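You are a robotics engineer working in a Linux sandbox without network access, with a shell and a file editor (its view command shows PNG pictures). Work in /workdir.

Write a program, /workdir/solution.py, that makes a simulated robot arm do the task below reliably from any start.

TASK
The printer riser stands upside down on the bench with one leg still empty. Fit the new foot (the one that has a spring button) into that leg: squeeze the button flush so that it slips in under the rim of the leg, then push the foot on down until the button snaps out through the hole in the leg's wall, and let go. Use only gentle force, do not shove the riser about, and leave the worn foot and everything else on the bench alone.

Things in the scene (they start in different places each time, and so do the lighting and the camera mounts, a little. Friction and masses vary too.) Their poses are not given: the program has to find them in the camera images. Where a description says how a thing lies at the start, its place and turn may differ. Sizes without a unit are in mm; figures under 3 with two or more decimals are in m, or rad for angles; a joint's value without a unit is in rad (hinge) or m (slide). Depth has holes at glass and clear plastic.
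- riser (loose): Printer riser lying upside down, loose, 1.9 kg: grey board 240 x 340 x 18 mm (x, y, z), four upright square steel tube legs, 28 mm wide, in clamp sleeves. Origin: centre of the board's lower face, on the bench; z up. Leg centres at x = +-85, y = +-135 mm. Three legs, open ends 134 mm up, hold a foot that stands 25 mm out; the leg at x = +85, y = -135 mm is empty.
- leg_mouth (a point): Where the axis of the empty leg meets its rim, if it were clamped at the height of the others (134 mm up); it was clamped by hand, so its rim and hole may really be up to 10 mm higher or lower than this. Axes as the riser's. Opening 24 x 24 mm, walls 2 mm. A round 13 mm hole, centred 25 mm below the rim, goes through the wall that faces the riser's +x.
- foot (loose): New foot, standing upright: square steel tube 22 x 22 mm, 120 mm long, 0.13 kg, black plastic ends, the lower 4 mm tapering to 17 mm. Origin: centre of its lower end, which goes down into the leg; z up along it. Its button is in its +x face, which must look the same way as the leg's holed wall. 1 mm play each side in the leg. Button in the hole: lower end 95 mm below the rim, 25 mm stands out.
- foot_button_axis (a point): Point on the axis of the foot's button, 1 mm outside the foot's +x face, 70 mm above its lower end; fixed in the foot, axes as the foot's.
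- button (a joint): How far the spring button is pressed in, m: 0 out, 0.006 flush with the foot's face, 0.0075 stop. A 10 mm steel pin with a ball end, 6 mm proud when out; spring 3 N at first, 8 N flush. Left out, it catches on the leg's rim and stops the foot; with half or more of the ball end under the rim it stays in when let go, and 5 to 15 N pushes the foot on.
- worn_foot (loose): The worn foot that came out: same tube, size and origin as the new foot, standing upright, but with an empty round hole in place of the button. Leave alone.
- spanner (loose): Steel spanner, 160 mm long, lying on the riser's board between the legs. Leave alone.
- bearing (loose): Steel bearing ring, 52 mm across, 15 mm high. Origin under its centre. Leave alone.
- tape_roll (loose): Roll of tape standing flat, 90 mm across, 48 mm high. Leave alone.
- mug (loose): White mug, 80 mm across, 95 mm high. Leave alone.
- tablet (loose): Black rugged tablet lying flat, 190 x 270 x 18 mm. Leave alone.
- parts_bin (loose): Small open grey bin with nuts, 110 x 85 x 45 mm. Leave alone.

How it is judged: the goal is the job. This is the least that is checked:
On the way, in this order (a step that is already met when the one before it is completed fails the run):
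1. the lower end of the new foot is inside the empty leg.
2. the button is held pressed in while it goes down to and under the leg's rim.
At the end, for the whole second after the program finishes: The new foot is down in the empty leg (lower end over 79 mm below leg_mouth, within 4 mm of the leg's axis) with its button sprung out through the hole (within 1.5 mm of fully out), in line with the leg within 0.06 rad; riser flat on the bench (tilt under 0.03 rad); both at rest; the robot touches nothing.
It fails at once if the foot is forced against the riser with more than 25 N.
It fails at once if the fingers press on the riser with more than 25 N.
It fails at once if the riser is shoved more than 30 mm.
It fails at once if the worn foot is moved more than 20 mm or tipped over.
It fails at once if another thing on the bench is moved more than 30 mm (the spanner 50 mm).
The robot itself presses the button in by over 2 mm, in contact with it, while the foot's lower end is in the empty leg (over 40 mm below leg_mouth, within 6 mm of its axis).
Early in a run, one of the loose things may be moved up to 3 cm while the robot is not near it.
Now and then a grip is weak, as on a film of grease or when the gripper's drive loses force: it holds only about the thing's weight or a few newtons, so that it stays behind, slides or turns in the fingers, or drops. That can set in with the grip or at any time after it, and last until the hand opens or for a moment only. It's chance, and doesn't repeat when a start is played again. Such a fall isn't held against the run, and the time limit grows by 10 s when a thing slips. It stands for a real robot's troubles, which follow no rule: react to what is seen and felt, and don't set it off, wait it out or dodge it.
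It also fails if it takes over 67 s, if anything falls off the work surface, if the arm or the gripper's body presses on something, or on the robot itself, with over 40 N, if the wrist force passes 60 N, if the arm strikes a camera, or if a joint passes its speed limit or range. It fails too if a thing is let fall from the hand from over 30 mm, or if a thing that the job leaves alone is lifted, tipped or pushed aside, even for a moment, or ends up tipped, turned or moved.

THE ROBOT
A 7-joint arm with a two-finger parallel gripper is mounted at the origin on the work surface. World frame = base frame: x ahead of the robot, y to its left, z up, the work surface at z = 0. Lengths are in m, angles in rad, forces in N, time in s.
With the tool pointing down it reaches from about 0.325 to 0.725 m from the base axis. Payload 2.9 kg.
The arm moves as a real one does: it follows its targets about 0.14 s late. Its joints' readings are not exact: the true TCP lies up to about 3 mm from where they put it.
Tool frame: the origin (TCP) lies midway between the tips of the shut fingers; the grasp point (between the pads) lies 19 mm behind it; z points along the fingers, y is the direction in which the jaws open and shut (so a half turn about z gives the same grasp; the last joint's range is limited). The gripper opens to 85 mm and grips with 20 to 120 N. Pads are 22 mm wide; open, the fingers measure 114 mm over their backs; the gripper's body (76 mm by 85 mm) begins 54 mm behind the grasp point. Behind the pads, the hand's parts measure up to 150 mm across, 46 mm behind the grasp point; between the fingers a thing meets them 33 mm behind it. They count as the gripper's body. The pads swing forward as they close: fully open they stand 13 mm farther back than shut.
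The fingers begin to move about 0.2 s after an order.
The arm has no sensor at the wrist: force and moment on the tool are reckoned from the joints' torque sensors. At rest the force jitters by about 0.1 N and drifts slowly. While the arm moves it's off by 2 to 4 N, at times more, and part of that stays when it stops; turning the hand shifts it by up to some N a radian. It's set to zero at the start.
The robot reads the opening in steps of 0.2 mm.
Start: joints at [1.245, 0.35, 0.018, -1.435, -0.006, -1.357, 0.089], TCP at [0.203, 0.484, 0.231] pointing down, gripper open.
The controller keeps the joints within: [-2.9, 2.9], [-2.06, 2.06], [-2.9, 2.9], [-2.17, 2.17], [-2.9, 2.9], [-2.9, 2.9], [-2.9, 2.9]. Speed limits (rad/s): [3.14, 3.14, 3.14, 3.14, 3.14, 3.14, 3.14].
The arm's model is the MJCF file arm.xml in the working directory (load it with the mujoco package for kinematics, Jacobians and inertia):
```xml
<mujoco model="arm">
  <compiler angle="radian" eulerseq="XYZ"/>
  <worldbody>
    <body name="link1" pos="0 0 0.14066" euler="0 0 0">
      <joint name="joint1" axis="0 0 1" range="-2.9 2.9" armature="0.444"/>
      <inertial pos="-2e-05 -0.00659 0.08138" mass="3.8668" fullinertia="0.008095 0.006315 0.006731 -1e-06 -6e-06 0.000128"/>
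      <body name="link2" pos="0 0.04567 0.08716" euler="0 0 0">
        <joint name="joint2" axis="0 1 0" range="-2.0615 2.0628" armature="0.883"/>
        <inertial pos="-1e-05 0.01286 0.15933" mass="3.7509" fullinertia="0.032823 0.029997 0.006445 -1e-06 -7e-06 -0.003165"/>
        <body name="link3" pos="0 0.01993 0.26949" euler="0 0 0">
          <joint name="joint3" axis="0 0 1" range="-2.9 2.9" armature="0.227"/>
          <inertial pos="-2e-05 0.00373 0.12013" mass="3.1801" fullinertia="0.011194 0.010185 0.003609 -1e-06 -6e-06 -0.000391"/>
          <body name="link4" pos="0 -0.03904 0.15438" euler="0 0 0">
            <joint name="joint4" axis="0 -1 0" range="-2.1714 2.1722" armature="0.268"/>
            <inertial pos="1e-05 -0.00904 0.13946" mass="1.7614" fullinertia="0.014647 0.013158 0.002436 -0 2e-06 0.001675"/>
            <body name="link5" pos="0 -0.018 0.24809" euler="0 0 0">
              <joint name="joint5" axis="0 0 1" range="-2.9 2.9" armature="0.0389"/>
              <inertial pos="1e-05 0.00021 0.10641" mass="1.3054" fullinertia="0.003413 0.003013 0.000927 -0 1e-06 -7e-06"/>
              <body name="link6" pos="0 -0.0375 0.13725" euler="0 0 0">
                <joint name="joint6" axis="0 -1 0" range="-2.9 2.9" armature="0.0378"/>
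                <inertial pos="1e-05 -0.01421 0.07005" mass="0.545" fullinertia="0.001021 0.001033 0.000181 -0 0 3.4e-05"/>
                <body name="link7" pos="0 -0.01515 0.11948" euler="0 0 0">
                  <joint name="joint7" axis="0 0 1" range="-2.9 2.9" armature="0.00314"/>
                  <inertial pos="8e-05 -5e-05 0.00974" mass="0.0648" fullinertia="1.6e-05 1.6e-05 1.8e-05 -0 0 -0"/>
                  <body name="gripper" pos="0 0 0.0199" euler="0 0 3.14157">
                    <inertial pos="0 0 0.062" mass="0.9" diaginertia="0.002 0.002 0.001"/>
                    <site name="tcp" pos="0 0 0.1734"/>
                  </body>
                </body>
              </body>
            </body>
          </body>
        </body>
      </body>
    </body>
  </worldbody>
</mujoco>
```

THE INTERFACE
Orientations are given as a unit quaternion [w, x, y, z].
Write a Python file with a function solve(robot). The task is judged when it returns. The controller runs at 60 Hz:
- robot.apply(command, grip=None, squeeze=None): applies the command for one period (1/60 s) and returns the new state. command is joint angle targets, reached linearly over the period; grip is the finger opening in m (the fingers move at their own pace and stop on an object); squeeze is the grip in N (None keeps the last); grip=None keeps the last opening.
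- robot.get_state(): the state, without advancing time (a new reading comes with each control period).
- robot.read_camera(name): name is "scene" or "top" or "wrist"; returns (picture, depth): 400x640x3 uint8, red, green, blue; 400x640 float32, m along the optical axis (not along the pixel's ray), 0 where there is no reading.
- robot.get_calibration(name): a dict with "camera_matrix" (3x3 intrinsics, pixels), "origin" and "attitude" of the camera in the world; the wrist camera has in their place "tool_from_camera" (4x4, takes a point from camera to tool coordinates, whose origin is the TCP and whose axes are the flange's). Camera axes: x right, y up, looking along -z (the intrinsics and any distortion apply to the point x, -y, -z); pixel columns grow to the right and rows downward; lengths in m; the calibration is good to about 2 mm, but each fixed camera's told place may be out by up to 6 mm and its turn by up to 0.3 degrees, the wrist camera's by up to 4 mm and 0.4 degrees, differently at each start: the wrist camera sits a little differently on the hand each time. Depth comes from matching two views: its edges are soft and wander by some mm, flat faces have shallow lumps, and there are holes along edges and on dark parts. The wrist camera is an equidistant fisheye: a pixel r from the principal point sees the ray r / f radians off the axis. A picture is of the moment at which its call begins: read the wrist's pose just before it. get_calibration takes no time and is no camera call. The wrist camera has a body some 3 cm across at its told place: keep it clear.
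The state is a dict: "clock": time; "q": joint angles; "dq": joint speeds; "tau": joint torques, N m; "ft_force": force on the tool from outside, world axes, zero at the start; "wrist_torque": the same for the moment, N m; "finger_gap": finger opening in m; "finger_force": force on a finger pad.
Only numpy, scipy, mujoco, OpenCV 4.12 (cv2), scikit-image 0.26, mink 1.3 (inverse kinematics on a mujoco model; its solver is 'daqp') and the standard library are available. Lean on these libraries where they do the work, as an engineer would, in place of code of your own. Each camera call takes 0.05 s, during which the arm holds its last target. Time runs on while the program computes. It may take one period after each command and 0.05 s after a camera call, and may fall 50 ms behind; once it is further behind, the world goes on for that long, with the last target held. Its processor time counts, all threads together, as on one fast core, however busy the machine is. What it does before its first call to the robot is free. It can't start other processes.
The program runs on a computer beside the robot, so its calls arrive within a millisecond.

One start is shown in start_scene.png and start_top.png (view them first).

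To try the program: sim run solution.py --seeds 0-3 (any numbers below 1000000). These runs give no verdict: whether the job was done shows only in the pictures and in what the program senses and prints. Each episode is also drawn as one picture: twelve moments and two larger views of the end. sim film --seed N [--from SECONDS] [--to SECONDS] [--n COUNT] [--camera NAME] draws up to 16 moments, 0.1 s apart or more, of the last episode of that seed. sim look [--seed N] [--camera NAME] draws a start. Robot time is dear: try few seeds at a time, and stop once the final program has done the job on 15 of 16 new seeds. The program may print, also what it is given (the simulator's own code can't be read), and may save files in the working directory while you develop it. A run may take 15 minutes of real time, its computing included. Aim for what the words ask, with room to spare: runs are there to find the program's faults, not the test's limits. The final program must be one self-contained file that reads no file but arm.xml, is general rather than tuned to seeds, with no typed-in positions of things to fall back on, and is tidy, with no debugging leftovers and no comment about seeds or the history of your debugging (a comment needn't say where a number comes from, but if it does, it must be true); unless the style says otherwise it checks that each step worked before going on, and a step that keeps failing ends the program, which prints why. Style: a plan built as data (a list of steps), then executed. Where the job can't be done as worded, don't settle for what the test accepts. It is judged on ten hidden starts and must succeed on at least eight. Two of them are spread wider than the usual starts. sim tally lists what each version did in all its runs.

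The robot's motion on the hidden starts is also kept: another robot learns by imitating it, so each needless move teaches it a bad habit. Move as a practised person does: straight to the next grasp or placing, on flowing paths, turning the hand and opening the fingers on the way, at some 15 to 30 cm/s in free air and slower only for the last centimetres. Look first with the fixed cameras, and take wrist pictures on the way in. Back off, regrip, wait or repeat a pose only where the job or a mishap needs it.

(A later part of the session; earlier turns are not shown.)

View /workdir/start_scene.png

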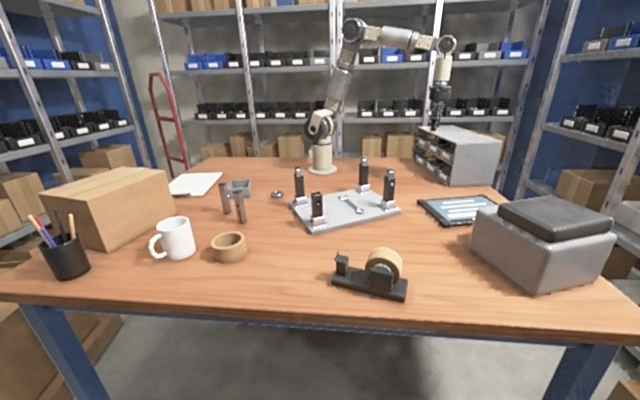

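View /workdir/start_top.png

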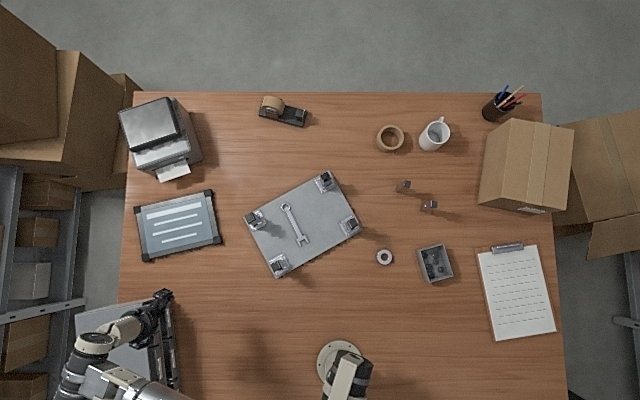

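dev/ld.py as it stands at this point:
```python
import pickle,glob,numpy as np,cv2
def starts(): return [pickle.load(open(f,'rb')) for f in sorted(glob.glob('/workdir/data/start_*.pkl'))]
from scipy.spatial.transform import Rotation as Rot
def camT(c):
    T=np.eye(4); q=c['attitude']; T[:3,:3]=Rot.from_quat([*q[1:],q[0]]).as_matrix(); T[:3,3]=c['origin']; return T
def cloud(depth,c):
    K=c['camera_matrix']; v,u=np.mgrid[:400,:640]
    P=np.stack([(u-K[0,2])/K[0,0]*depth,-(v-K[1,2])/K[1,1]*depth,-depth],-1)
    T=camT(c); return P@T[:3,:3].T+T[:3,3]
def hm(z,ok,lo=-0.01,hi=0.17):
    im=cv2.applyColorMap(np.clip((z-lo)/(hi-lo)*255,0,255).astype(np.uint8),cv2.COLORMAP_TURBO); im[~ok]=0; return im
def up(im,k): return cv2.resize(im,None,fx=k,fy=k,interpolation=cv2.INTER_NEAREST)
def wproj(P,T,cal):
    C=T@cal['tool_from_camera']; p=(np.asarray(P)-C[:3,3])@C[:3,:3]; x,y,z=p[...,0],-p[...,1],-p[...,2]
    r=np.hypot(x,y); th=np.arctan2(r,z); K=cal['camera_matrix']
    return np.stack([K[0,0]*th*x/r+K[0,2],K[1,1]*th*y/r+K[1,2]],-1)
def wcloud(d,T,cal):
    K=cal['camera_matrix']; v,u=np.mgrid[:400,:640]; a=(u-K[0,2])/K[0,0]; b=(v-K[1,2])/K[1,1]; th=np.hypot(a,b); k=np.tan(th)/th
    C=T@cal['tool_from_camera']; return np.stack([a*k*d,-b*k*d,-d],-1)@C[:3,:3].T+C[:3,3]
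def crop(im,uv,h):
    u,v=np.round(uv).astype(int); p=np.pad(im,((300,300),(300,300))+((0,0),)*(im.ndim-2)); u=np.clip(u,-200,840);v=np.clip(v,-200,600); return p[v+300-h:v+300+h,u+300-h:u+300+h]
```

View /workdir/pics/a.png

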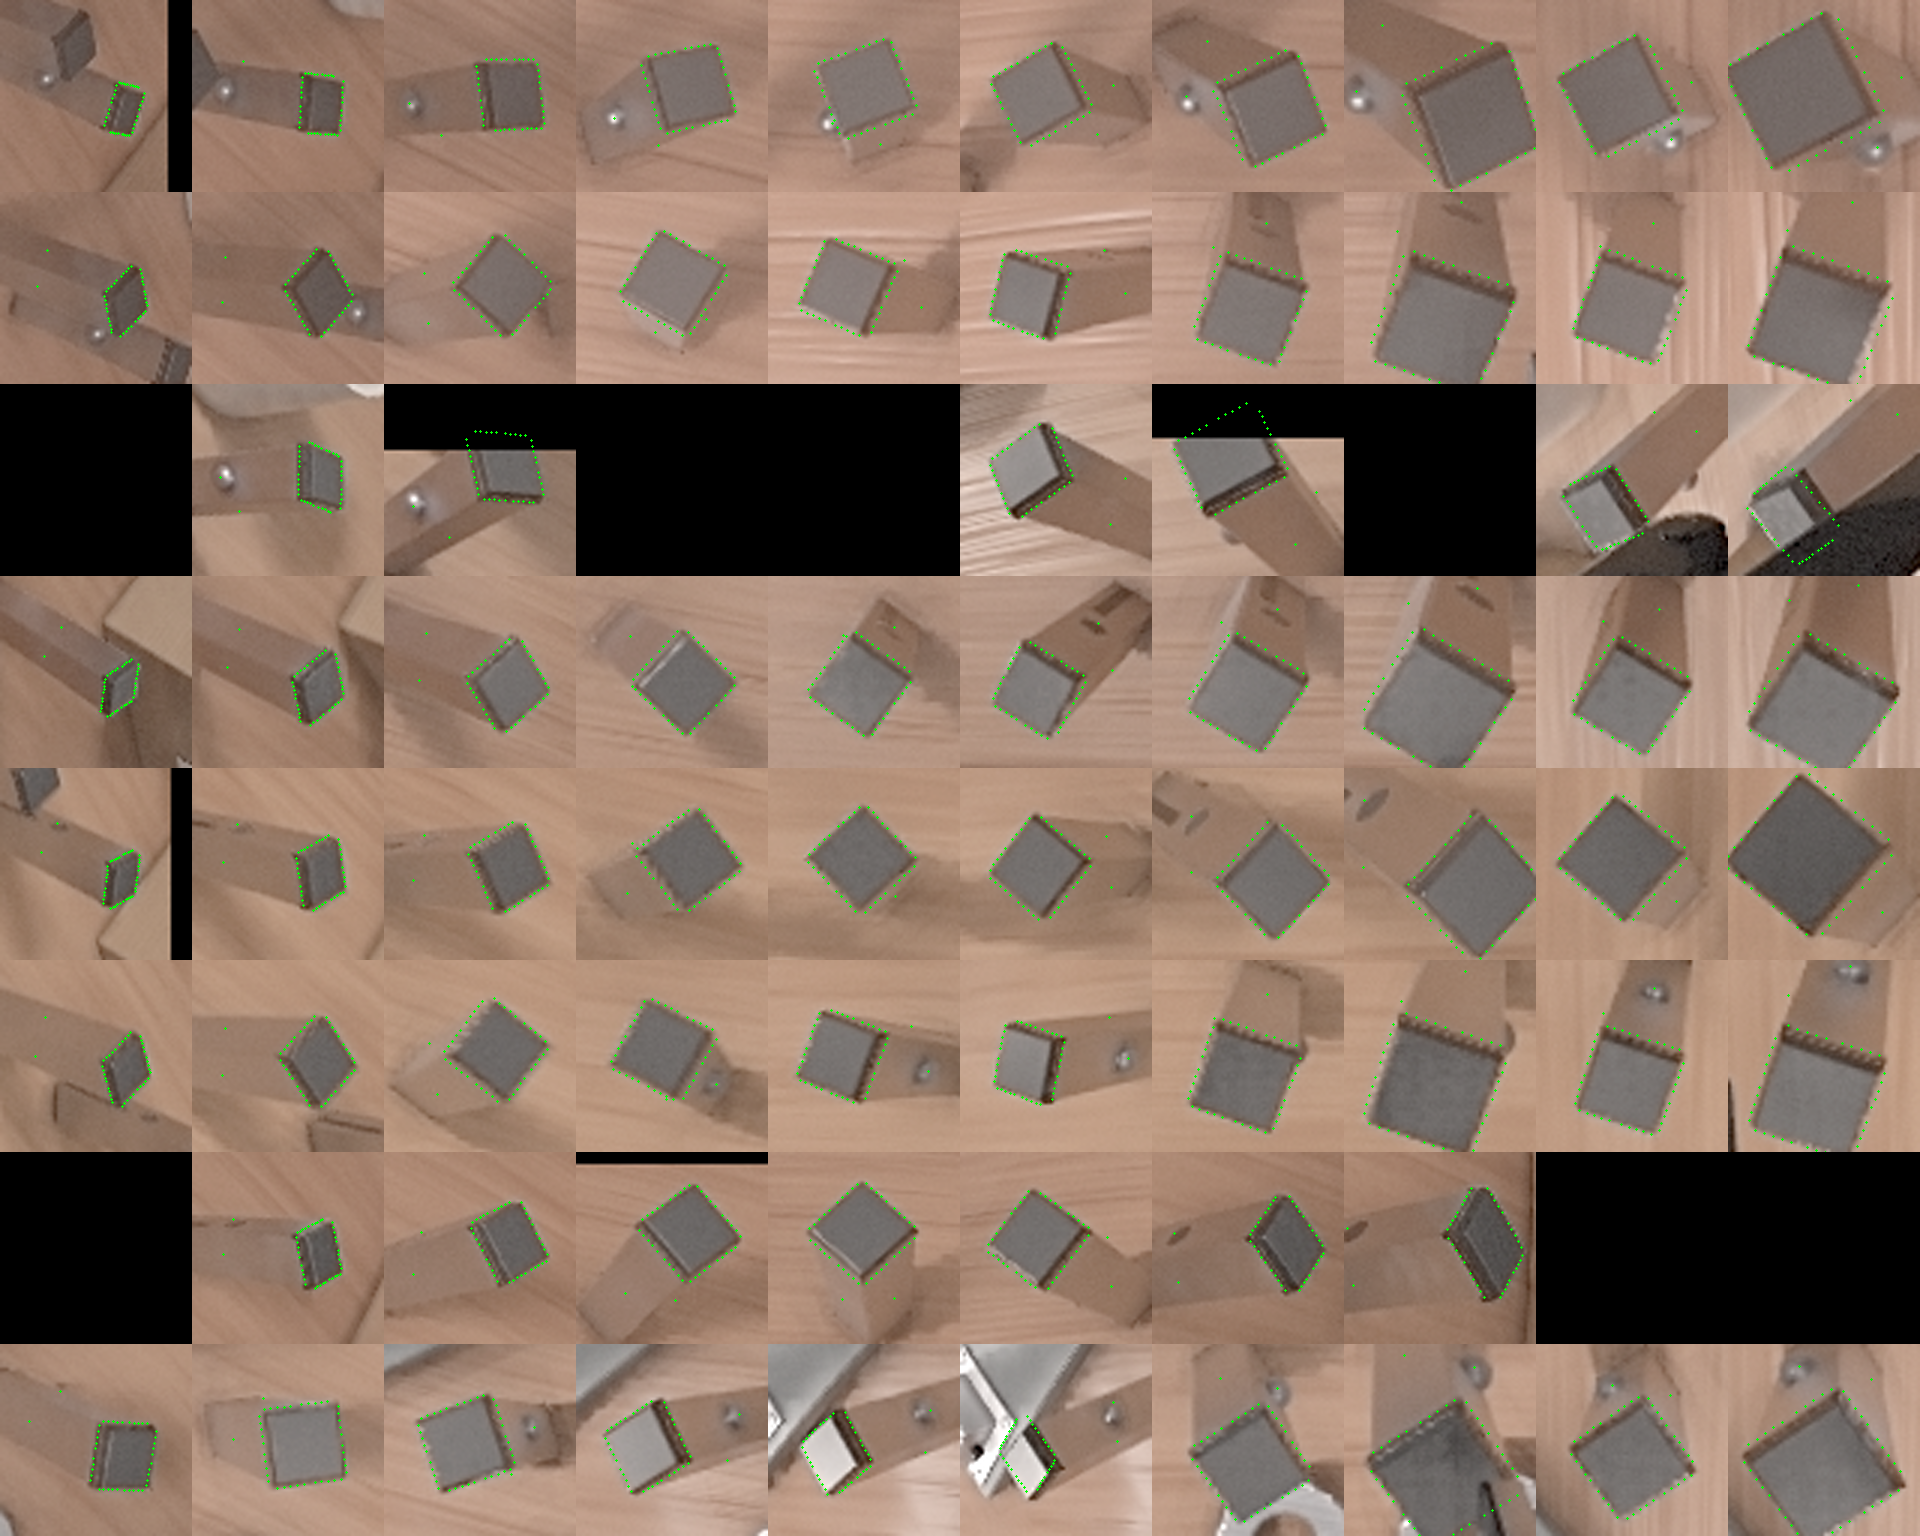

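```bash
cd /workdir; cat > dev/p1_head.py <<'E'
"""Fit the new spring-button foot into the empty leg of the printer riser.

The foot is gripped from above with the tip of one pad on its button, so that the
grip itself holds the button flush.  It is lowered into the leg until the fingertips
meet the rim, let go, and pushed home with the shut fingers.  PLAN, at the end of
the file, lists the steps and where to go on from when one of them fails.

A hand pose is [x, y, z, yaw] of the TCP with the tool pointing down; yaw is the
heading of the tool's x axis, on which side the wrist camera sits.
"""
import itertools
from collections import deque, namedtuple
from dataclasses import dataclass, field

import cv2
import mink
import mujoco
import numpy as np
from scipy import ndimage
from scipy.spatial.transform import Rotation

DT = 1 / 60
UP = np.array([0.0, 0.0, 1.0])

# The parts, m.
FOOT_LENGTH, FOOT_HALF = 0.120, 0.011
BUTTON_HEIGHT, BUTTON_PROUD, BUTTON_RADIUS = 0.070, 0.006, 0.005
LEG_HALF, BORE_HALF = 0.014, 0.012
RIM_HEIGHT, FILLED_LEG_HEIGHT = 0.134, 0.159
SEATED_DEPTH = 0.095
EMPTY_LEG = 0.085 - 0.135j                      # x + iy in the riser's frame
FILLED_LEGS = np.array([0.085 + 0.135j, -0.085 + 0.135j, -0.085 - 0.135j])
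BOARD_HALF = (0.120, 0.170)

# The way of working.
TIP_ABOVE_BUTTON = 0.0012                       # fingertip over the button's axis in the grip
GRIP_DEPTH = FOOT_LENGTH - BUTTON_HEIGHT - TIP_ABOVE_BUTTON
SHALLOW_GRIP_DEPTH = 0.022                      # when a neighbour is in the way of the knuckles
OPEN_GAP, SQUEEZE = 0.037, 40.0
TRAVEL, APPROACH = 0.27, 0.10                   # m/s
TURN_RATE = 1.8                                 # rad/s
LOOK_HEIGHT = 0.215                             # TCP, while looking for the button
CARRY_HEIGHT = 0.188                            # lower end of the carried foot


class Mishap(Exception):
    """A step did not work.  `resume` names the step to go on from, if not the usual one."""

    def __init__(self, why, resume=None):
        super().__init__(why)
        self.resume = resume


def wrap(angle, period=2 * np.pi):
    return (angle + period / 2) % period - period / 2


def heading(yaw):
    return np.array([np.cos(yaw), np.sin(yaw), 0.0])


def bearing(v):
    return np.arctan2(v[1], v[0])


def face_normals(yaw):
    a = yaw + np.arange(4) * np.pi / 2
    return np.stack([np.cos(a), np.sin(a), np.zeros(4)], 1)


def pointing_down(yaw):
    return np.column_stack([heading(yaw), heading(yaw - np.pi / 2), -UP])


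def transform(T, points):
    return points @ T[:3, :3].T + T[:3, 3]


# ---------------------------------------------------------------------------- edges

def sample(image, uv):
    grid = uv.reshape(len(uv), -1, 2).astype(np.float32)
    values = cv2.remap(image, grid, None, cv2.INTER_LINEAR, borderMode=cv2.BORDER_REPLICATE)
    return values.reshape(*uv.shape[:-1], -1)


def along(segments):
    """Points spread along each of some line segments: (edge, point, xyz)."""
    t = np.linspace(0.15, 0.85, 6)[:, None]
    segments = np.asarray(segments)
    return segments[:, :1] * (1 - t) + segments[:, 1:] * t


def square_edges(centre, yaw, half):
    """The eight half sides of a level square."""
    normals = face_normals(yaw)
    middle, side = centre + half * normals, half * np.roll(normals, -1, 0)
    return along(np.concatenate([np.stack([middle - side, middle], 1),
                                 np.stack([middle, middle + side], 1)]))


def edge_normals(uv):
    t = uv[:, -1] - uv[:, 0]
    return (t[:, ::-1] * [1, -1] / np.linalg.norm(t, axis=1, keepdims=True))[:, None]


def contrast(image, uv, shifts):
    """Colour step across each edge for each shift of it: (shift, edge)."""
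    points, across = uv + shifts, 0.6 * edge_normals(uv)
    step = sample(image, points + across) - sample(image, points - across)
    return np.linalg.norm(step.mean(2), axis=-1)


def best_shift(image, uv, reach, pitch=1.0):
    """The shift, in pixels, that lays an outline best on the picture, and its score."""
    axis = np.arange(-reach, reach + pitch / 2, pitch)
    shifts = np.stack(np.meshgrid(axis, axis), -1).reshape(-1, 2)
    score = np.sqrt(contrast(image, uv, shifts[:, None, None])).mean(1)
    return shifts[score.argmax()], score.max()


def fit_outline(image, outline, guess, spread, shift, reaches=(2.0, 1.25, 1.25)):
    """Robustly fit the parameters of outline(x), in pixels, to the picture's edges.

    Returns the parameters and the share of the edges that were found in place.
    """
    guess, spread = np.asarray(guess, float), np.asarray(spread, float)
    x, unit = guess.copy(), np.eye(len(guess))
    for reach in reaches:
        uv = outline(x)
        normals = edge_normals(uv)
        offsets = np.arange(-reach, reach + 0.01, 0.125)
        steps = contrast(image, uv + shift, offsets[:, None, None, None] * normals)
        peak = np.maximum(steps - 0.7 * steps.max(0), 0) + 1e-9
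        miss = offsets @ peak / peak.sum(0) + (normals * shift).sum(-1)[:, 0]
        jacobian = np.stack([((outline(x + 0.01 * spread * e) - uv) * normals).sum(-1).mean(1)
                             for e in unit], 1) / 0.01
        weight = trust = np.minimum(steps.max(0) / 15, 1) / 0.3
        for _ in range(4):
            change = np.linalg.lstsq(np.vstack([jacobian * weight[:, None], unit]),
                                     np.r_[miss * weight, (guess - x) / spread], rcond=None)[0]
            residual = miss - jacobian @ change
            weight = trust / np.hypot(1, residual / 0.4)
        x, shift = x + change * spread, 0.0
    return x, np.mean((abs(residual) < 0.7) & (steps.max(0) > 4))


# ---------------------------------------------------------------------- wrist camera

class Fisheye:
    def __init__(self, matrix):
        self.focal, self.centre = matrix[0, 0], matrix[:2, 2]
        v, u = np.mgrid[:400, :640]
        a, b = (u - self.centre[0]) / self.focal, (v - self.centre[1]) / self.focal
        angle = np.hypot(a, b) + 1e-9
        k = np.tan(angle) / angle
        self.rays = np.stack([a * k, -b * k, -np.ones_like(a)], -1)

    def project(self, points, camera):
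        p = (points - camera[:3, 3]) @ camera[:3, :3]
        r = np.hypot(p[..., 0], p[..., 1]) + 1e-12
        scale = self.focal * np.arctan2(r, -p[..., 2]) / r
        return p[..., :2] * [1, -1] * scale[..., None] + self.centre


@dataclass
class Picture:
    """A wrist picture, with the camera's pose in the frame that it is measured in."""
    rgb: np.ndarray
    depth: np.ndarray
    lens: Fisheye
    camera: np.ndarray

    @property
    def eye(self):
        return self.camera[:3, 3]

    def project(self, points):
        return self.lens.project(points, self.camera)

    def window(self, point, radius):
        """The part of the picture that holds a ball about a point."""
        u, v = self.project(point)
        r = 1.2 * self.lens.focal * radius / np.linalg.norm(point - self.eye)
        rows, columns = np.clip([v - r, v + r + 1], 0, 400), np.clip([u - r, u + r + 1], 0, 640)
        return np.s_[int(rows[0]):int(rows[1]), int(columns[0]):int(columns[1])]

    def cloud(self, window):
        """The points seen in a window; NaN where there is no reading."""
        depth = np.where(self.depth[window] > 0, self.depth[window], np.nan)
        return transform(self.camera, self.lens.rays[window] * depth[..., None])

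    def clear(self, points, ceiling):
        """Which points are in the picture and not behind something higher than `ceiling`."""
        around = np.array([[0, 0], [3, 0], [-3, 0], [0, 3], [0, -3]])
        uv = np.rint(self.project(points))[..., None, :].astype(int) + around
        inside = ((uv >= 0) & (uv < [640, 400])).all((-1, -2))
        u, v = uv[..., 0].clip(0, 639), uv[..., 1].clip(0, 399)
        depth = self.depth[v, u]
        height = transform(self.camera, self.lens.rays[v, u] * depth[..., None])[..., 2]
        return inside & ~((depth > 0) & (height > ceiling)).any(-1) & (depth > 0).any(-1)


def tip_setback(gap):
    """How far behind the TCP the fingertips stand: the pads swing on a link."""
    return 0.0572 - np.sqrt(0.0575 ** 2 - (gap / 2 - 0.0057) ** 2)


def locate_camera(picture, gap):
    """The camera's true pose on the hand, from how it sees the pads; None if unsure.

    The pads' outline gives the direction to them, the depth of their sides the range.
    """
    half, thick, side = 0.0102, 0.007, 0.0114
    z = -tip_setback(gap) - 0.0009
    edges = []
    for s in (-1, 1):
        y = s * (gap / 2 + 0.0001)
        edges += [[(half, y + s * 0.001, z), (half, y + s * thick, z)],
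                  [(half, y, z), (0, y, z)], [(0, y, z), (-half, y, z)],
                  [(-half, y, z - 0.001), (-half, y, z - 0.009)],
                  [(-half, y, z - 0.009), (-half, y, z - 0.017)]]
    points = along(edges)

    def camera(x):
        moved = picture.camera.copy()
        moved[:3, :3] = Rotation.from_rotvec([0, 0, x[3]]).as_matrix() @ moved[:3, :3]
        moved[:3, 3] += x[:3]
        return moved

    def outline(x):
        return picture.lens.project(points, camera(x))

    image = picture.rgb.astype(np.float32)
    shift, _ = best_shift(image, outline(np.zeros(4)), 12)
    x, found = fit_outline(image, outline, np.zeros(4), [0.003, 0.003, 0.003, 0.004], shift,
                           (3.0, 2.0, 1.25))
    fitted = Picture(picture.rgb, picture.depth, picture.lens, camera(x))
    p = fitted.cloud(fitted.window(np.array([0, 0, z - 0.02]), gap / 2 + 0.015))
    on_side = ((abs(abs(p[..., 1]) - gap / 2 - 0.004) < 0.002)
               & (abs(p[..., 2] - z + 0.018) < 0.011) & (abs(p[..., 0] - side) < 0.003))
    if found < 0.7 or on_side.sum() < 60:
        return None
    sight = np.array([half, 0, z]) - fitted.eye
    fitted.camera[:3, 3] += sight * (side - np.median(p[on_side][:, 0])) / sight[0]
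    return fitted.camera


def find_caps(picture, near, radius):
    """Centres of the foot-sized flat tops near a point and at about its height."""
    p = picture.cloud(picture.window(near, radius + 0.02))
    if p.size == 0:
        return []
    level = (abs(p[..., 2] - near[2]) < 0.008) & (
        np.linalg.norm(p[..., :2] - near[:2], axis=-1) < radius + 0.02)
    labels, count = ndimage.label(level)
    caps = []
    for label in 1 + np.flatnonzero(np.bincount(labels.ravel(), minlength=count + 1)[1:] > 80):
        top = p[labels == label]
        top = top[top[:, 2] > np.percentile(top[:, 2], 75) - 0.003]
        low, high = np.percentile(top[:, :2], [2, 98], axis=0)
        centre = (low + high) / 2
        middle = top[np.linalg.norm(top[:, :2] - centre, axis=1) < 0.008]
        if (0.015 < min(high - low) and max(high - low) < 0.034 and len(middle) > 0.2 * len(top)
                and np.linalg.norm(centre - near[:2]) < radius):
            caps.append(np.r_[centre, np.median(middle[:, 2])])
    return caps


def fit_cap(picture, cap):
    """Centre and yaw (to a quarter turn) of a foot's grey top; None if it is not clear."""
    if not picture.clear(square_edges(cap, 0, FOOT_HALF), cap[2] + 0.008).mean() > 0.9:
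        return None
    red, green, blue = cv2.split(picture.rgb.astype(np.float32))
    image = cv2.merge([red - blue, 0.2 * green])

    def outline(x):
        return picture.project(square_edges(np.r_[x[:2], cap[2]], x[2], FOOT_HALF - 0.0002))

    yaws = np.linspace(0, np.pi / 2, 12, endpoint=False)
    trials = [best_shift(image, outline([*cap[:2], yaw]), 3) for yaw in yaws]
    best = np.argmax([score for _, score in trials])
    x, found = fit_outline(image, outline, [*cap[:2], yaws[best]], [0.004, 0.004, 0.2],
                           trials[best][0])
    return (np.r_[x[:2], cap[2]], x[2]) if found > 0.6 else None


def shows_button(picture, top, normal):
    """Whether a face of a standing foot has the button; None if the picture cannot tell.

    The faces mirror the brown bench, and so does the worn foot's hole, but the ball end
    is grey and glints.
    """
    ball = top + (FOOT_HALF + 0.001) * normal - (FOOT_LENGTH - BUTTON_HEIGHT) * UP
    sight = ball - picture.eye
    if (normal @ (picture.eye - top) < 0.02 or np.linalg.norm(sight) > 0.46
            or not picture.clear(ball, top[2] + 0.008)):
        return None
    window = picture.window(ball, 0.01)
    rays = picture.lens.rays[window] @ picture.camera[:3, :3].T
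    rays /= np.linalg.norm(rays, axis=-1, keepdims=True)
    miss = np.linalg.norm(np.cross(rays, sight), axis=-1)
    at_top = picture.eye + rays * ((top[2] - picture.eye[2]) / rays[..., 2:]) - top
    past_cap = abs(at_top @ face_normals(bearing(normal)).T).max(-1) > FOOT_HALF + 0.001
    p = picture.cloud(window)
    other = (np.linalg.norm(p[..., :2] - top[:2], axis=-1) > 0.025) & (p[..., 2] > ball[2] + 0.015)
    disc, ring = past_cap & (miss < 0.0038), past_cap & (miss > 0.0062) & (miss < 0.009)
    if disc.sum() < 10 or ring.sum() < 10 or other[miss < 0.009].any():
        return None
    rgb = picture.rgb[window].astype(float)
    brown = (rgb[..., 0] - rgb[..., 2]) / (rgb.sum(-1) + 1)
    if np.median(brown[ring]) < 0.03:
        return None
    tint = brown[disc].mean() / np.median(brown[ring])
    glint = rgb[disc][:, 2].max() / (np.median(rgb[ring][:, 2]) + 1)
    if tint < 0.68 and glint > 1.3:
        return True
    return False if tint > 0.8 else None


# ------------------------------------------------------------------------ top camera

def bench_cloud(robot):
    """What the top camera sees, with heights counted from the bench; NaN in the holes."""
    depth = robot.read_camera("top")[1]
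    calibration = robot.get_calibration("top")
    (fx, _, cx), (_, fy, cy), _ = calibration["camera_matrix"]
    turn = Rotation.from_quat(np.roll(calibration["attitude"], -1)).as_matrix()
    v, u = np.mgrid[:400, :640]
    depth = np.where(depth > 0, depth, np.nan)
    p = np.stack([(u - cx) / fx * depth, (cy - v) / fy * depth, -depth], -1) @ turn.T
    p += calibration["origin"]
    bench = p[::3, ::3].reshape(-1, 3)
    bench = bench[np.hypot(bench[:, 0], bench[:, 1]) < 0.9]
    plane, terms = np.zeros(3), np.c_[bench[:, :2], np.ones(len(bench))]
    for tolerance in (0.02, 0.01, 0.006, 0.005):
        flat = abs(terms @ plane - bench[:, 2]) < tolerance
        plane = np.linalg.lstsq(terms[flat], bench[flat, 2], rcond=None)[0]
    p[..., 2] -= p[..., :2] @ plane[:2] + plane[2]
    return p


def find_posts(cloud):
    """Tops of the thin upright things on the bench."""
    tall = (cloud[..., 2] > 0.07) & (np.hypot(cloud[..., 0], cloud[..., 1]) < 0.95)
    labels, _ = ndimage.label(ndimage.binary_closing(tall))
    posts = []
    for label, box in enumerate(ndimage.find_objects(labels), 1):
        p = cloud[box][(labels[box] == label) & tall[box]]
        if not 15 < len(p) < 400:
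            continue
        for _ in range(2):                      # two posts in line may show as one blob
            height = np.percentile(p[:, 2], 92)
            peak = p[np.argsort(p[:, 2])[-3], :2]
            own = np.linalg.norm(p[:, :2] - peak, axis=1) < 0.035
            top = p[own & (p[:, 2] > height - 0.012)]
            if len(top) > 5 and np.ptp(top[:, :2], axis=0).max() < 0.04:
                posts.append([*top[:, :2].mean(0), height])
            p = p[~own]
            if len(p) < 15:
                break
    return np.reshape(posts, (-1, 3))


def find_riser(posts):
    """The riser's origin and x direction, as complex numbers, from its three filled legs."""
    tops = posts[abs(posts[:, 2] - FILLED_LEG_HEIGHT + 0.003) < 0.014, :2] @ [1, 1j]
    fits = []
    for legs in map(np.array, itertools.permutations(tops, 3)):
        turn = np.vdot(FILLED_LEGS - FILLED_LEGS.mean(), legs - legs.mean())
        turn /= abs(turn)
        origin = legs.mean() - turn * FILLED_LEGS.mean()
        fits.append((abs(origin + turn * FILLED_LEGS - legs).max(), origin, turn))
    if not fits or min(error for error, _, _ in fits) > 0.012:
        raise Mishap("the riser's three filled legs were not found")
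    return min(fits, key=lambda fit: fit[0])[1:]


E
cat > dev/p2_arm.py <<'E'
# ------------------------------------------------------------------------------- arm

class Arm:
    """Flowing motion: a lead point runs along straight legs, and the hand follows its
    moving average, which rounds the corners and eases every start and stop."""

    BLEND = np.hanning(30)[1:-1] / np.hanning(30).sum()

    def __init__(self):
        self.model = mujoco.MjModel.from_xml_path("arm.xml")
        self.commanded = mink.Configuration(self.model)
        self.measured = mink.Configuration(self.model)
        self.reach = mink.FrameTask("tcp", "site", 1.0, 0.3, lm_damping=1e-3)
        self.posture = mink.PostureTask(self.model, [0, 0, 0.003, 0, 0.003, 0, 0.004])
        self.limits = [mink.ConfigurationLimit(self.model, min_distance_from_limits=0.03)]

    def connect(self, robot):
        self.robot, self.state = robot, robot.get_state()
        calibration = robot.get_calibration("wrist")
        self.lens = Fisheye(calibration["camera_matrix"])
        self.told_mount = self.mount = np.array(calibration["tool_from_camera"])
        self.commanded.update(self.state["q"])
        self.gap, self.squeeze = None, SQUEEZE
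        self.forces = deque([self.state["ft_force"]], maxlen=12)
        self.owed = 0
        hand = self.hand()
        self.halt(np.r_[hand[:3, 3], bearing(hand[:, 0])])

    def hand(self):
        """The hand's pose, 4 x 4, as the joints tell it."""
        self.measured.update(self.state["q"])
        return self.measured.get_transform_frame_to_world("tcp", "site").as_matrix()

    @property
    def height(self):
        return self.hand()[2, 3]

    def force(self, periods):
        return np.mean(list(self.forces)[-periods:], axis=0)

    def halt(self, pose):
        """Drop the route and make `pose` the target."""
        self.pose, self.lead, self.legs = np.array(pose), np.array(pose), []
        self.trail = deque([self.pose] * len(self.BLEND), maxlen=len(self.BLEND))

    def route(self, *legs):
        """Head on along legs of (pose, speed)."""
        self.legs = [(np.array(pose, float), speed) for pose, speed in legs]

    def shift(self, change):
        """Move what is left of the route."""
        self.lead = self.lead + change
        self.legs = [(pose + change, speed) for pose, speed in self.legs]

    def advance(self):
        time = DT
        while self.legs and time > 0:
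            goal, speed = self.legs[0]
            way = goal - self.lead
            needed = max(np.linalg.norm(way[:3]) / speed, abs(way[3]) / TURN_RATE)
            self.lead = goal if needed <= time else self.lead + way * time / needed
            if needed <= time:
                self.legs.pop(0)
            time -= needed
        self.trail.append(self.lead)
        self.pose = self.BLEND @ np.array(self.trail)

    def tick(self, periods=1):
        """Send the target that lies some periods farther along the route."""
        for _ in range(periods + self.owed):
            self.advance()
        self.owed = 0
        self.reach.set_target(mink.SE3.from_rotation_and_translation(
            mink.SO3.from_matrix(pointing_down(self.pose[3])), self.pose[:3]))
        # Near the end of the last joint's range the elbow leans over to help it.
        self.posture.set_target(np.r_[np.zeros(6), np.clip(self.commanded.q[6], -2.3, 2.3)])
        for _ in range(2):
            step = mink.solve_ik(self.commanded, [self.reach, self.posture], 1.0, "daqp", 1e-8,
                                 limits=self.limits)
            self.commanded.integrate_inplace(step, 1.0)
        self.state = self.robot.apply(self.commanded.q, self.gap, self.squeeze)
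        self.forces.append(self.state["ft_force"])

    def wait(self, seconds):
        for _ in range(round(seconds / DT)):
            self.tick()

    def finish(self):
        """Run to the end of the route."""
        while self.legs or abs(self.pose - self.lead).max() > 1e-5:
            self.tick()

    def snapshot(self):
        """A wrist picture in the world and in the tool frame.  The target runs ahead before
        the call and catches up after it, so that the hand keeps its pace."""
        self.tick(2)
        hand = self.hand()
        rgb, depth = self.robot.read_camera("wrist")
        self.owed = 2
        return (Picture(rgb, depth, self.lens, hand @ self.mount),
                Picture(rgb, depth, self.lens, self.mount))


E
cat > dev/p3_job.py <<'E'
# ------------------------------------------------------------------------------- job

@dataclass
class Foot:
    """A standing foot: the centre of its top, and what has been seen of its four faces."""
    top: np.ndarray
    yaw: float = None
    votes: np.ndarray = field(default_factory=lambda: np.zeros(4))

    def observe(self, picture, top, yaw):
        turn = 0.0 if self.yaw is None else wrap(yaw - self.yaw, np.pi / 2)
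        if abs(turn) > 0.5:
            self.votes[:] = 0
        self.top, self.yaw = top, yaw if self.yaw is None else self.yaw + turn
        for face, normal in enumerate(face_normals(self.yaw)):
            self.votes[face] += {True: 1, False: -1, None: 0}[shows_button(picture, top, normal)]

    @property
    def button_yaw(self):
        return self.yaw + self.votes.argmax() * np.pi / 2


class Job:
    def __init__(self, arm):
        self.arm = arm
        self.mounts = []

    def calibrate(self):
        gap = self.arm.state["finger_gap"]
        _, picture = self.arm.snapshot()
        picture.camera = self.arm.told_mount
        mount = locate_camera(picture, gap)
        if mount is not None:
            self.mounts.append(mount)
            self.arm.mount = np.median(self.mounts, axis=0)

    def survey(self):
        self.cloud = bench_cloud(self.arm.robot)
        posts = find_posts(self.cloud)
        origin, turn = find_riser(posts)
        leg = origin + turn * EMPTY_LEG
        self.mouth, self.leg_yaw = np.array([leg.real, leg.imag, RIM_HEIGHT]), np.angle(turn)
        local = (posts[:, :2] @ [1, 1j] - origin) / turn
        off_board = (abs(local.real) > BOARD_HALF[0]) | (abs(local.imag) > BOARD_HALF[1])
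        standing = off_board & (abs(posts[:, 2] - FOOT_LENGTH + 0.004) < 0.009)
        standing &= np.linalg.norm(posts[:, :2] - self.arm.pose[:2], axis=1) > 0.15
        self.feet = [Foot(np.r_[post[:2], FOOT_LENGTH]) for post in posts[standing]]
        print(self.mouth, self.leg_yaw, [f.top for f in self.feet])
        self.calibrate()

    def watch_feet(self, feet):
        picture, _ = self.arm.snapshot()
        for foot in feet:
            if np.linalg.norm(foot.top - picture.eye) > 0.42:
                continue
            caps = [cap for cap in find_caps(picture, foot.top, 0.042)
                    if all(np.linalg.norm(cap - other.top) > 0.01
                           for other in self.feet if other is not foot)]
            if caps:
                seen = fit_cap(picture, min(caps, key=lambda cap: np.linalg.norm(cap - foot.top)))
                if seen:
                    foot.observe(picture, *seen)
                    print('   %.2f' % self.arm.state['clock'], foot.top.round(4), round(foot.yaw, 3), foot.votes)

    def viewpoint(self, eye):
        yaw = bearing(eye)
        return np.r_[eye[:2] - self.arm.mount[0, 3] * heading(yaw)[:2], LOOK_HEIGHT, yaw]

    def find_button(self):
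        arm = self.arm
        tops = np.array([foot.top for foot in self.feet])
        middle = tops.mean(0)
        way = heading(bearing(middle - arm.pose[:3]))
        eye = middle + way * (((tops - middle) @ way).max() + 0.06)
        arm.route((self.viewpoint(eye), TRAVEL))
        for _ in range(2):
            arm.wait(0.2)
            self.calibrate()
        arm.gap = OPEN_GAP
        while np.linalg.norm(tops[:, :2] - arm.pose[:2], axis=1).min() > 0.33:
            arm.tick()
        for _ in range(30):
            self.watch_feet(self.feet)
            self.foot = max(self.feet, key=lambda foot: foot.votes.max())
            if self.foot.votes.max() > 0:
                return
            if not arm.legs:
                f, k = min([(f, k) for f in self.feet for k in range(4)], key=lambda a: -a[0].votes[a[1]])
                arm.route((self.viewpoint(f.top + .07 * heading((f.yaw or 0) + k * np.pi / 2)), .2))
            arm.wait(0.2)

    def grasp(self):
        arm, foot = self.arm, self.foot
        options = []
        for side in (1, -1):
            yaw = bearing(foot.top) + wrap(foot.button_yaw + side * np.pi / 2 - bearing(foot.top))
            end = bearing(self.mouth) + wrap(self.leg_yaw + side * np.pi / 2 - bearing(self.mouth))
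            options.append((abs(yaw - arm.lead[3]) + abs(end - yaw), yaw, end))
        _, yaw, self.end = min(options)
        offset = yaw - foot.button_yaw

        def target():
            return np.r_[foot.top + .003 * heading(foot.button_yaw) - GRIP_DEPTH * UP, foot.button_yaw + offset]
        goal = target()
        arm.route((goal + [0, 0, GRIP_DEPTH + .045, 0], .2), (goal, APPROACH))
        while arm.legs:
            arm.wait(.15)
            self.watch_feet([foot])
            arm.shift(target() - goal)
            goal = target()
        arm.finish()
        arm.snapshot()
        n = heading(foot.button_yaw)
        for gap in np.r_[np.linspace(.030, .020, 24)]:
            arm.gap = gap
            arm.halt(goal - np.r_[n, 0] * np.clip((.028 - gap) / 2, 0, .003))
            arm.tick()
        arm.gap = 0.0
        arm.wait(.5)
        arm.snapshot()

    def carry(self):
        arm = self.arm
        hang = FOOT_LENGTH - GRIP_DEPTH
        arm.route((arm.pose + [0, 0, CARRY_HEIGHT, 0], .2), (np.r_[self.mouth + (.055 + hang) * UP - .012 * heading(self.end), self.end], TRAVEL))
        while arm.legs:
            arm.wait(.3)
            arm.snapshot()
        arm.finish()
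        arm.snapshot()
        arm.route((np.r_[self.mouth + (.022 + hang) * UP, self.end], .1))
        arm.finish()
        arm.wait(.2)
        arm.snapshot()


def solve(robot):
    arm = Arm()
    arm.connect(robot)
    job = Job(arm)
    job.survey(); job.find_button(); job.grasp(); job.carry()
E
cat > dev/rec.py <<'E'


_solve = solve
def solve(robot):
    import pickle, io, contextlib
    log, pics = [], []
    class R:
        def __getattr__(s, n): return getattr(robot, n)
        def apply(s, c, grip=None, squeeze=None):
            st = robot.apply(c, grip, squeeze); log.append(dict(st, qc=np.array(c), grip=grip)); return st
        def read_camera(s, n):
            st = robot.get_state(); r = robot.read_camera(n); pics.append(dict(name=n, st=st, rgb=r[0], d=r[1])); return r
    jobs = []
    init = Job.__init__
    def spy(s, *a): jobs.append(s); init(s, *a)
    Job.__init__ = spy
    np.set_printoptions(suppress=True, linewidth=200, precision=4)
    try: _solve(R())
    finally:
        tag = '%.5f' % robot.get_calibration('top')['origin'][0]
        print('tag', tag)
        pickle.dump(dict(log=log, pics=pics, cal=robot.get_calibration('wrist'), top=robot.get_calibration('top'), mount=jobs[0].arm.mount,
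                         job={k: v for k, v in vars(jobs[0]).items() if isinstance(v, (float, int, np.ndarray)) and k != 'cloud'}), open(f'/workdir/data/run_{tag}.pkl', 'wb'))
E
cat > dev/mk.sh <<'E'
cd /workdir; cat dev/p1_head.py dev/p2_arm.py dev/p3_job.py > solution.py; cat solution.py dev/rec.py > dev/run.py
E
sh dev/mk.sh; cd dev; python -c "
import sys; sys.path.insert(0,'..')
from ld import *
import solution as S,time
for s in starts():
    class R:
        read_camera=lambda _,n:s[n]
        get_calibration=lambda _,n:s[n+'_cal']
    t=time.time(); c=S.bench_cloud(R()); p=S.find_posts(c); o,w=S.find_riser(p); t1=time.time()
    m=S.locate_camera(S.Picture(*s['wrist'],S.Fisheye(s['wrist_cal']['camera_matrix']),s['wrist_cal']['tool_from_camera']),.085338)
    print(round(t1-t,3),round(time.time()-t1,3),np.round(o,3),np.angle(w).round(2),p[abs(p[:,2]-.116)<.009].round(3).tolist(),m[:3,3].round(4))
"; cd ..; sim run dev/run.py --seeds 0-3 | grep -v drawn
```

```text
0.202 0.111 (0.594+0.051j) 2.27 [[0.646, 0.201, 0.113], [0.591, -0.321, 0.118], [0.44, -0.101, 0.118]] [ 0.0719  0.0069 -0.1416]
0.057 0.022 (0.551+0.065j) 2.29 [[0.608, -0.299, 0.114], [0.476, -0.366, 0.118]] [ 0.0695  0.0079 -0.1411]
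0.024 0.032 (0.512+0.22j) 1.95 [[0.611, 0.351, 0.11], [0.525, -0.292, 0.118], [0.496, -0.202, 0.119]] [ 0.0724  0.007  -0.1425]
0.025 0.02 (0.638+0.07j) -2.27 [[0.527, -0.211, 0.115], [0.533, -0.274, 0.115]] [ 0.0709  0.0107 -0.1412]
0.024 0.021 (0.543+0.196j) -3.11 [[0.515, -0.164, 0.117], [0.457, 0.332, 0.108], [0.449, -0.203, 0.116]] [ 0.0688  0.0081 -0.1455]
0.025 0.022 (0.496+0.061j) -0.09 [[0.582, -0.222, 0.117], [0.524, -0.429, 0.118]] [ 0.067   0.0068 -0.1448]
0.024 0.068 (0.476+0.189j) -0.34 [[0.547, -0.264, 0.114], [0.512, -0.181, 0.113]] [ 0.0695  0.0069 -0.139 ]
0.028 0.02 (0.567+0.063j) -1.12 [[0.532, -0.201, 0.113], [0.506, -0.254, 0.115]] [ 0.0697  0.0091 -0.1415]
0.024 0.022 (0.55+0.163j) -2.08 [[0.498, -0.4, 0.116], [0.484, -0.224, 0.119]] [ 0.0703  0.0091 -0.1411]
0.025 0.021 (0.496+0.187j) 1.45 [[0.644, 0.258, 0.11], [0.611, -0.232, 0.117], [0.517, -0.32, 0.117]] [ 0.0697  0.0063 -0.1413]
0.025 0.021 (0.543+0.148j) -2.65 [[0.579, -0.291, 0.115], [0.524, -0.21, 0.115]] [ 0.072   0.0105 -0.1444]
0.025 0.02 (0.492+0.181j) -3.08 [[0.578, -0.172, 0.117], [0.491, -0.37, 0.118]] [ 0.0731  0.0068 -0.1443]
seed 0: ran (11.31 s, 0.06 s of it while the program computed)
  peaks (forces smoothed over 0.04 s; joint_speed as a share of its limit): {'wrist_N': 11.6, 'joint_speed': 0.72}
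  printed:
    [0.6427 0.2031 0.134 ] 2.2690428562545915 [array([ 0.5909, -0.3215,  0.12  ]), array([ 0.4403, -0.1014,  0.12  ])]
       1.72 [ 0.4357 -0.1049  0.1164] 0.616 [ 0. -1.  0.  0.]
       1.98 [ 0.4358 -0.1039  0.117 ] 0.602 [-1. -2.  0.  0.]
       2.25 [ 0.4364 -0.1035  0.1178] 0.607 [-2. -3.  0.  0.]
       2.52 [ 0.5856 -0.3213  0.1157] 0.872 [-1. -1.  0.  0.]
       2.52 [ 0.4373 -0.1034  0.1184] 0.58 [-3. -4.  0.  0.]
       2.78 [ 0.586  -0.3211  0.1166] 0.888 [-2. -2.  0.  0.]
       2.78 [ 0.4379 -0.1041  0.1191] 0.6 [-4. -4.  0.  1.]
       3.43 [ 0.4415 -0.121   0.1196] 0.557 [-5. -4.  0.  2.]
       3.65 [ 0.4408 -0.1207  0.1193] 0.532 [-6. -4.  0.  2.]
       3.87 [ 0.4405 -0.1207  0.1193] 0.558 [-7. -4.  0.  2.]
       4.30 [ 0.44   -0.1206  0.1195] 0.641 [-8. -4.  0.  2.]
    tag 0.36379
seed 1: ran (11.18 s, 0.05 s of it while the program computed)
  peaks (forces smoothed over 0.04 s; joint_speed as a share of its limit): {'wrist_N': 3.52, 'joint_speed': 0.42}
  printed:
    [0.4795 0.0917 0.134 ] -2.2665170579252156 [array([ 0.5266, -0.2111,  0.12  ]), array([ 0.5325, -0.2742,  0.12  ])]
       2.28 [ 0.5349 -0.2791  0.1173] 0.407 [0. 0. 0. 0.]
       2.55 [ 0.5285 -0.2173  0.1183] 1.176 [-1. -1.  0.  0.]
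       2.55 [ 0.558  -0.2894  0.1175] 0.432 [-1.  0.  0.  0.]
       2.82 [ 0.5295 -0.2176  0.1187] 1.193 [-2. -2.  0.  0.]
       2.82 [ 0.5583 -0.2892  0.1182] 0.45 [-2.  1.  0.  0.]
       3.03 [ 0.5585 -0.2895  0.1186] 0.448 [-2.  2.  0.  0.]
       3.25 [ 0.5589 -0.2895  0.1192] 0.448 [-2.  3.  0.  0.]
       3.47 [ 0.5595 -0.2895  0.1192] 0.449 [-3.  4.  0.  0.]
       3.68 [ 0.5601 -0.2896  0.1196] 0.456 [-4.  4.  0.  0.]
       3.90 [ 0.5606 -0.29    0.1195] 0.454 [-5.  4.  0.  0.]
       4.12 [ 0.5607 -0.2902  0.1195] 0.446 [-6.  4.  0.  0.]
       4.33 [ 0.5609 -0.2905  0.1196] 0.457 [-7.  4.  0.  0.]
       4.55 [ 0.5609 -0.2904  0.1194] 0.448 [-8.  4.  0.  0.]
    tag 0.34628
seed 2: ran (12.28 s)
  peaks (forces smoothed over 0.04 s; joint_speed as a share of its limit): {'wrist_N': 8.43, 'joint_speed': 0.49}
  printed:
    [0.6058 0.349  0.134 ] 1.9528418149813496 [array([ 0.5253, -0.2916,  0.12  ]), array([ 0.4961, -0.2018,  0.12  ])]
       2.15 [ 0.5033 -0.1934  0.1186] 1.228 [-1. -1.  0.  0.]
       2.42 [ 0.5141 -0.2923  0.1186] 0.841 [-1. -1.  0.  0.]
       2.42 [ 0.5039 -0.1927  0.1185] 1.231 [-2. -2.  0.  0.]
       2.68 [ 0.5146 -0.292   0.1188] 0.839 [-2. -2.  0.  0.]
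       2.68 [ 0.5043 -0.1932  0.1188] 1.235 [-3. -3.  0.  0.]
       2.95 [ 0.5149 -0.2921  0.1188] 0.848 [-3. -3.  0.  0.]
       2.95 [ 0.5051 -0.1939  0.1188] 1.245 [-4. -3.  0.  0.]
       3.22 [ 0.5155 -0.2926  0.1188] 0.855 [-4. -4.  0.  0.]
       3.22 [ 0.5061 -0.1955  0.119 ] 1.223 [-4. -3.  1. -1.]
       3.43 [ 0.5067 -0.1958  0.1191] 1.227 [-4. -3.  1. -2.]
       3.65 [ 0.5064 -0.1943  0.119 ] 1.237 [-4. -3.  2. -3.]
       4.30 [ 0.5063 -0.194   0.1191] 1.241 [-4. -3.  2. -4.]
       4.52 [ 0.5065 -0.1941  0.119 ] 1.233 [-4. -3.  2. -5.]
       4.73 [ 0.5065 -0.1942  0.119 ] 1.231 [-4. -3.  2. -6.]
       4.95 [ 0.5065 -0.1943  0.1191] 1.231 [-4. -3.  2. -7.]
    tag 0.35771
seed 3: ran (11.98 s, 0.07 s of it while the program computed)
  peaks (forces smoothed over 0.04 s; joint_speed as a share of its limit): {'wrist_N': 3.35, 'joint_speed': 0.27}
  printed:
    [0.596  0.2183 0.134 ] 2.2929382125952316 [array([ 0.608 , -0.2995,  0.12  ]), array([ 0.4764, -0.3663,  0.12  ])]
       2.43 [ 0.6323 -0.3063  0.1148] 0.408 [ 0.  1. -1.  0.]
       3.30 [ 0.6329 -0.3045  0.1172] 0.44 [ 0.  2. -1.  0.]
       3.52 [ 0.6333 -0.3041  0.1175] 0.436 [ 0.  3. -1.  0.]
       3.73 [ 0.6337 -0.3037  0.1178] 0.43 [-1.  4. -1.  0.]
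       3.95 [ 0.634  -0.3033  0.1183] 0.448 [-2.  5. -1.  0.]
       4.17 [ 0.6345 -0.3033  0.1188] 0.47 [-3.  5. -1.  0.]
       4.38 [ 0.6347 -0.3037  0.1189] 0.43 [-4.  5. -1.  0.]
       4.60 [ 0.6349 -0.3038  0.1191] 0.427 [-5.  5. -1.  0.]
       4.82 [ 0.6349 -0.3039  0.1192] 0.428 [-6.  5. -1.  0.]
    tag 0.37074
4 run
```

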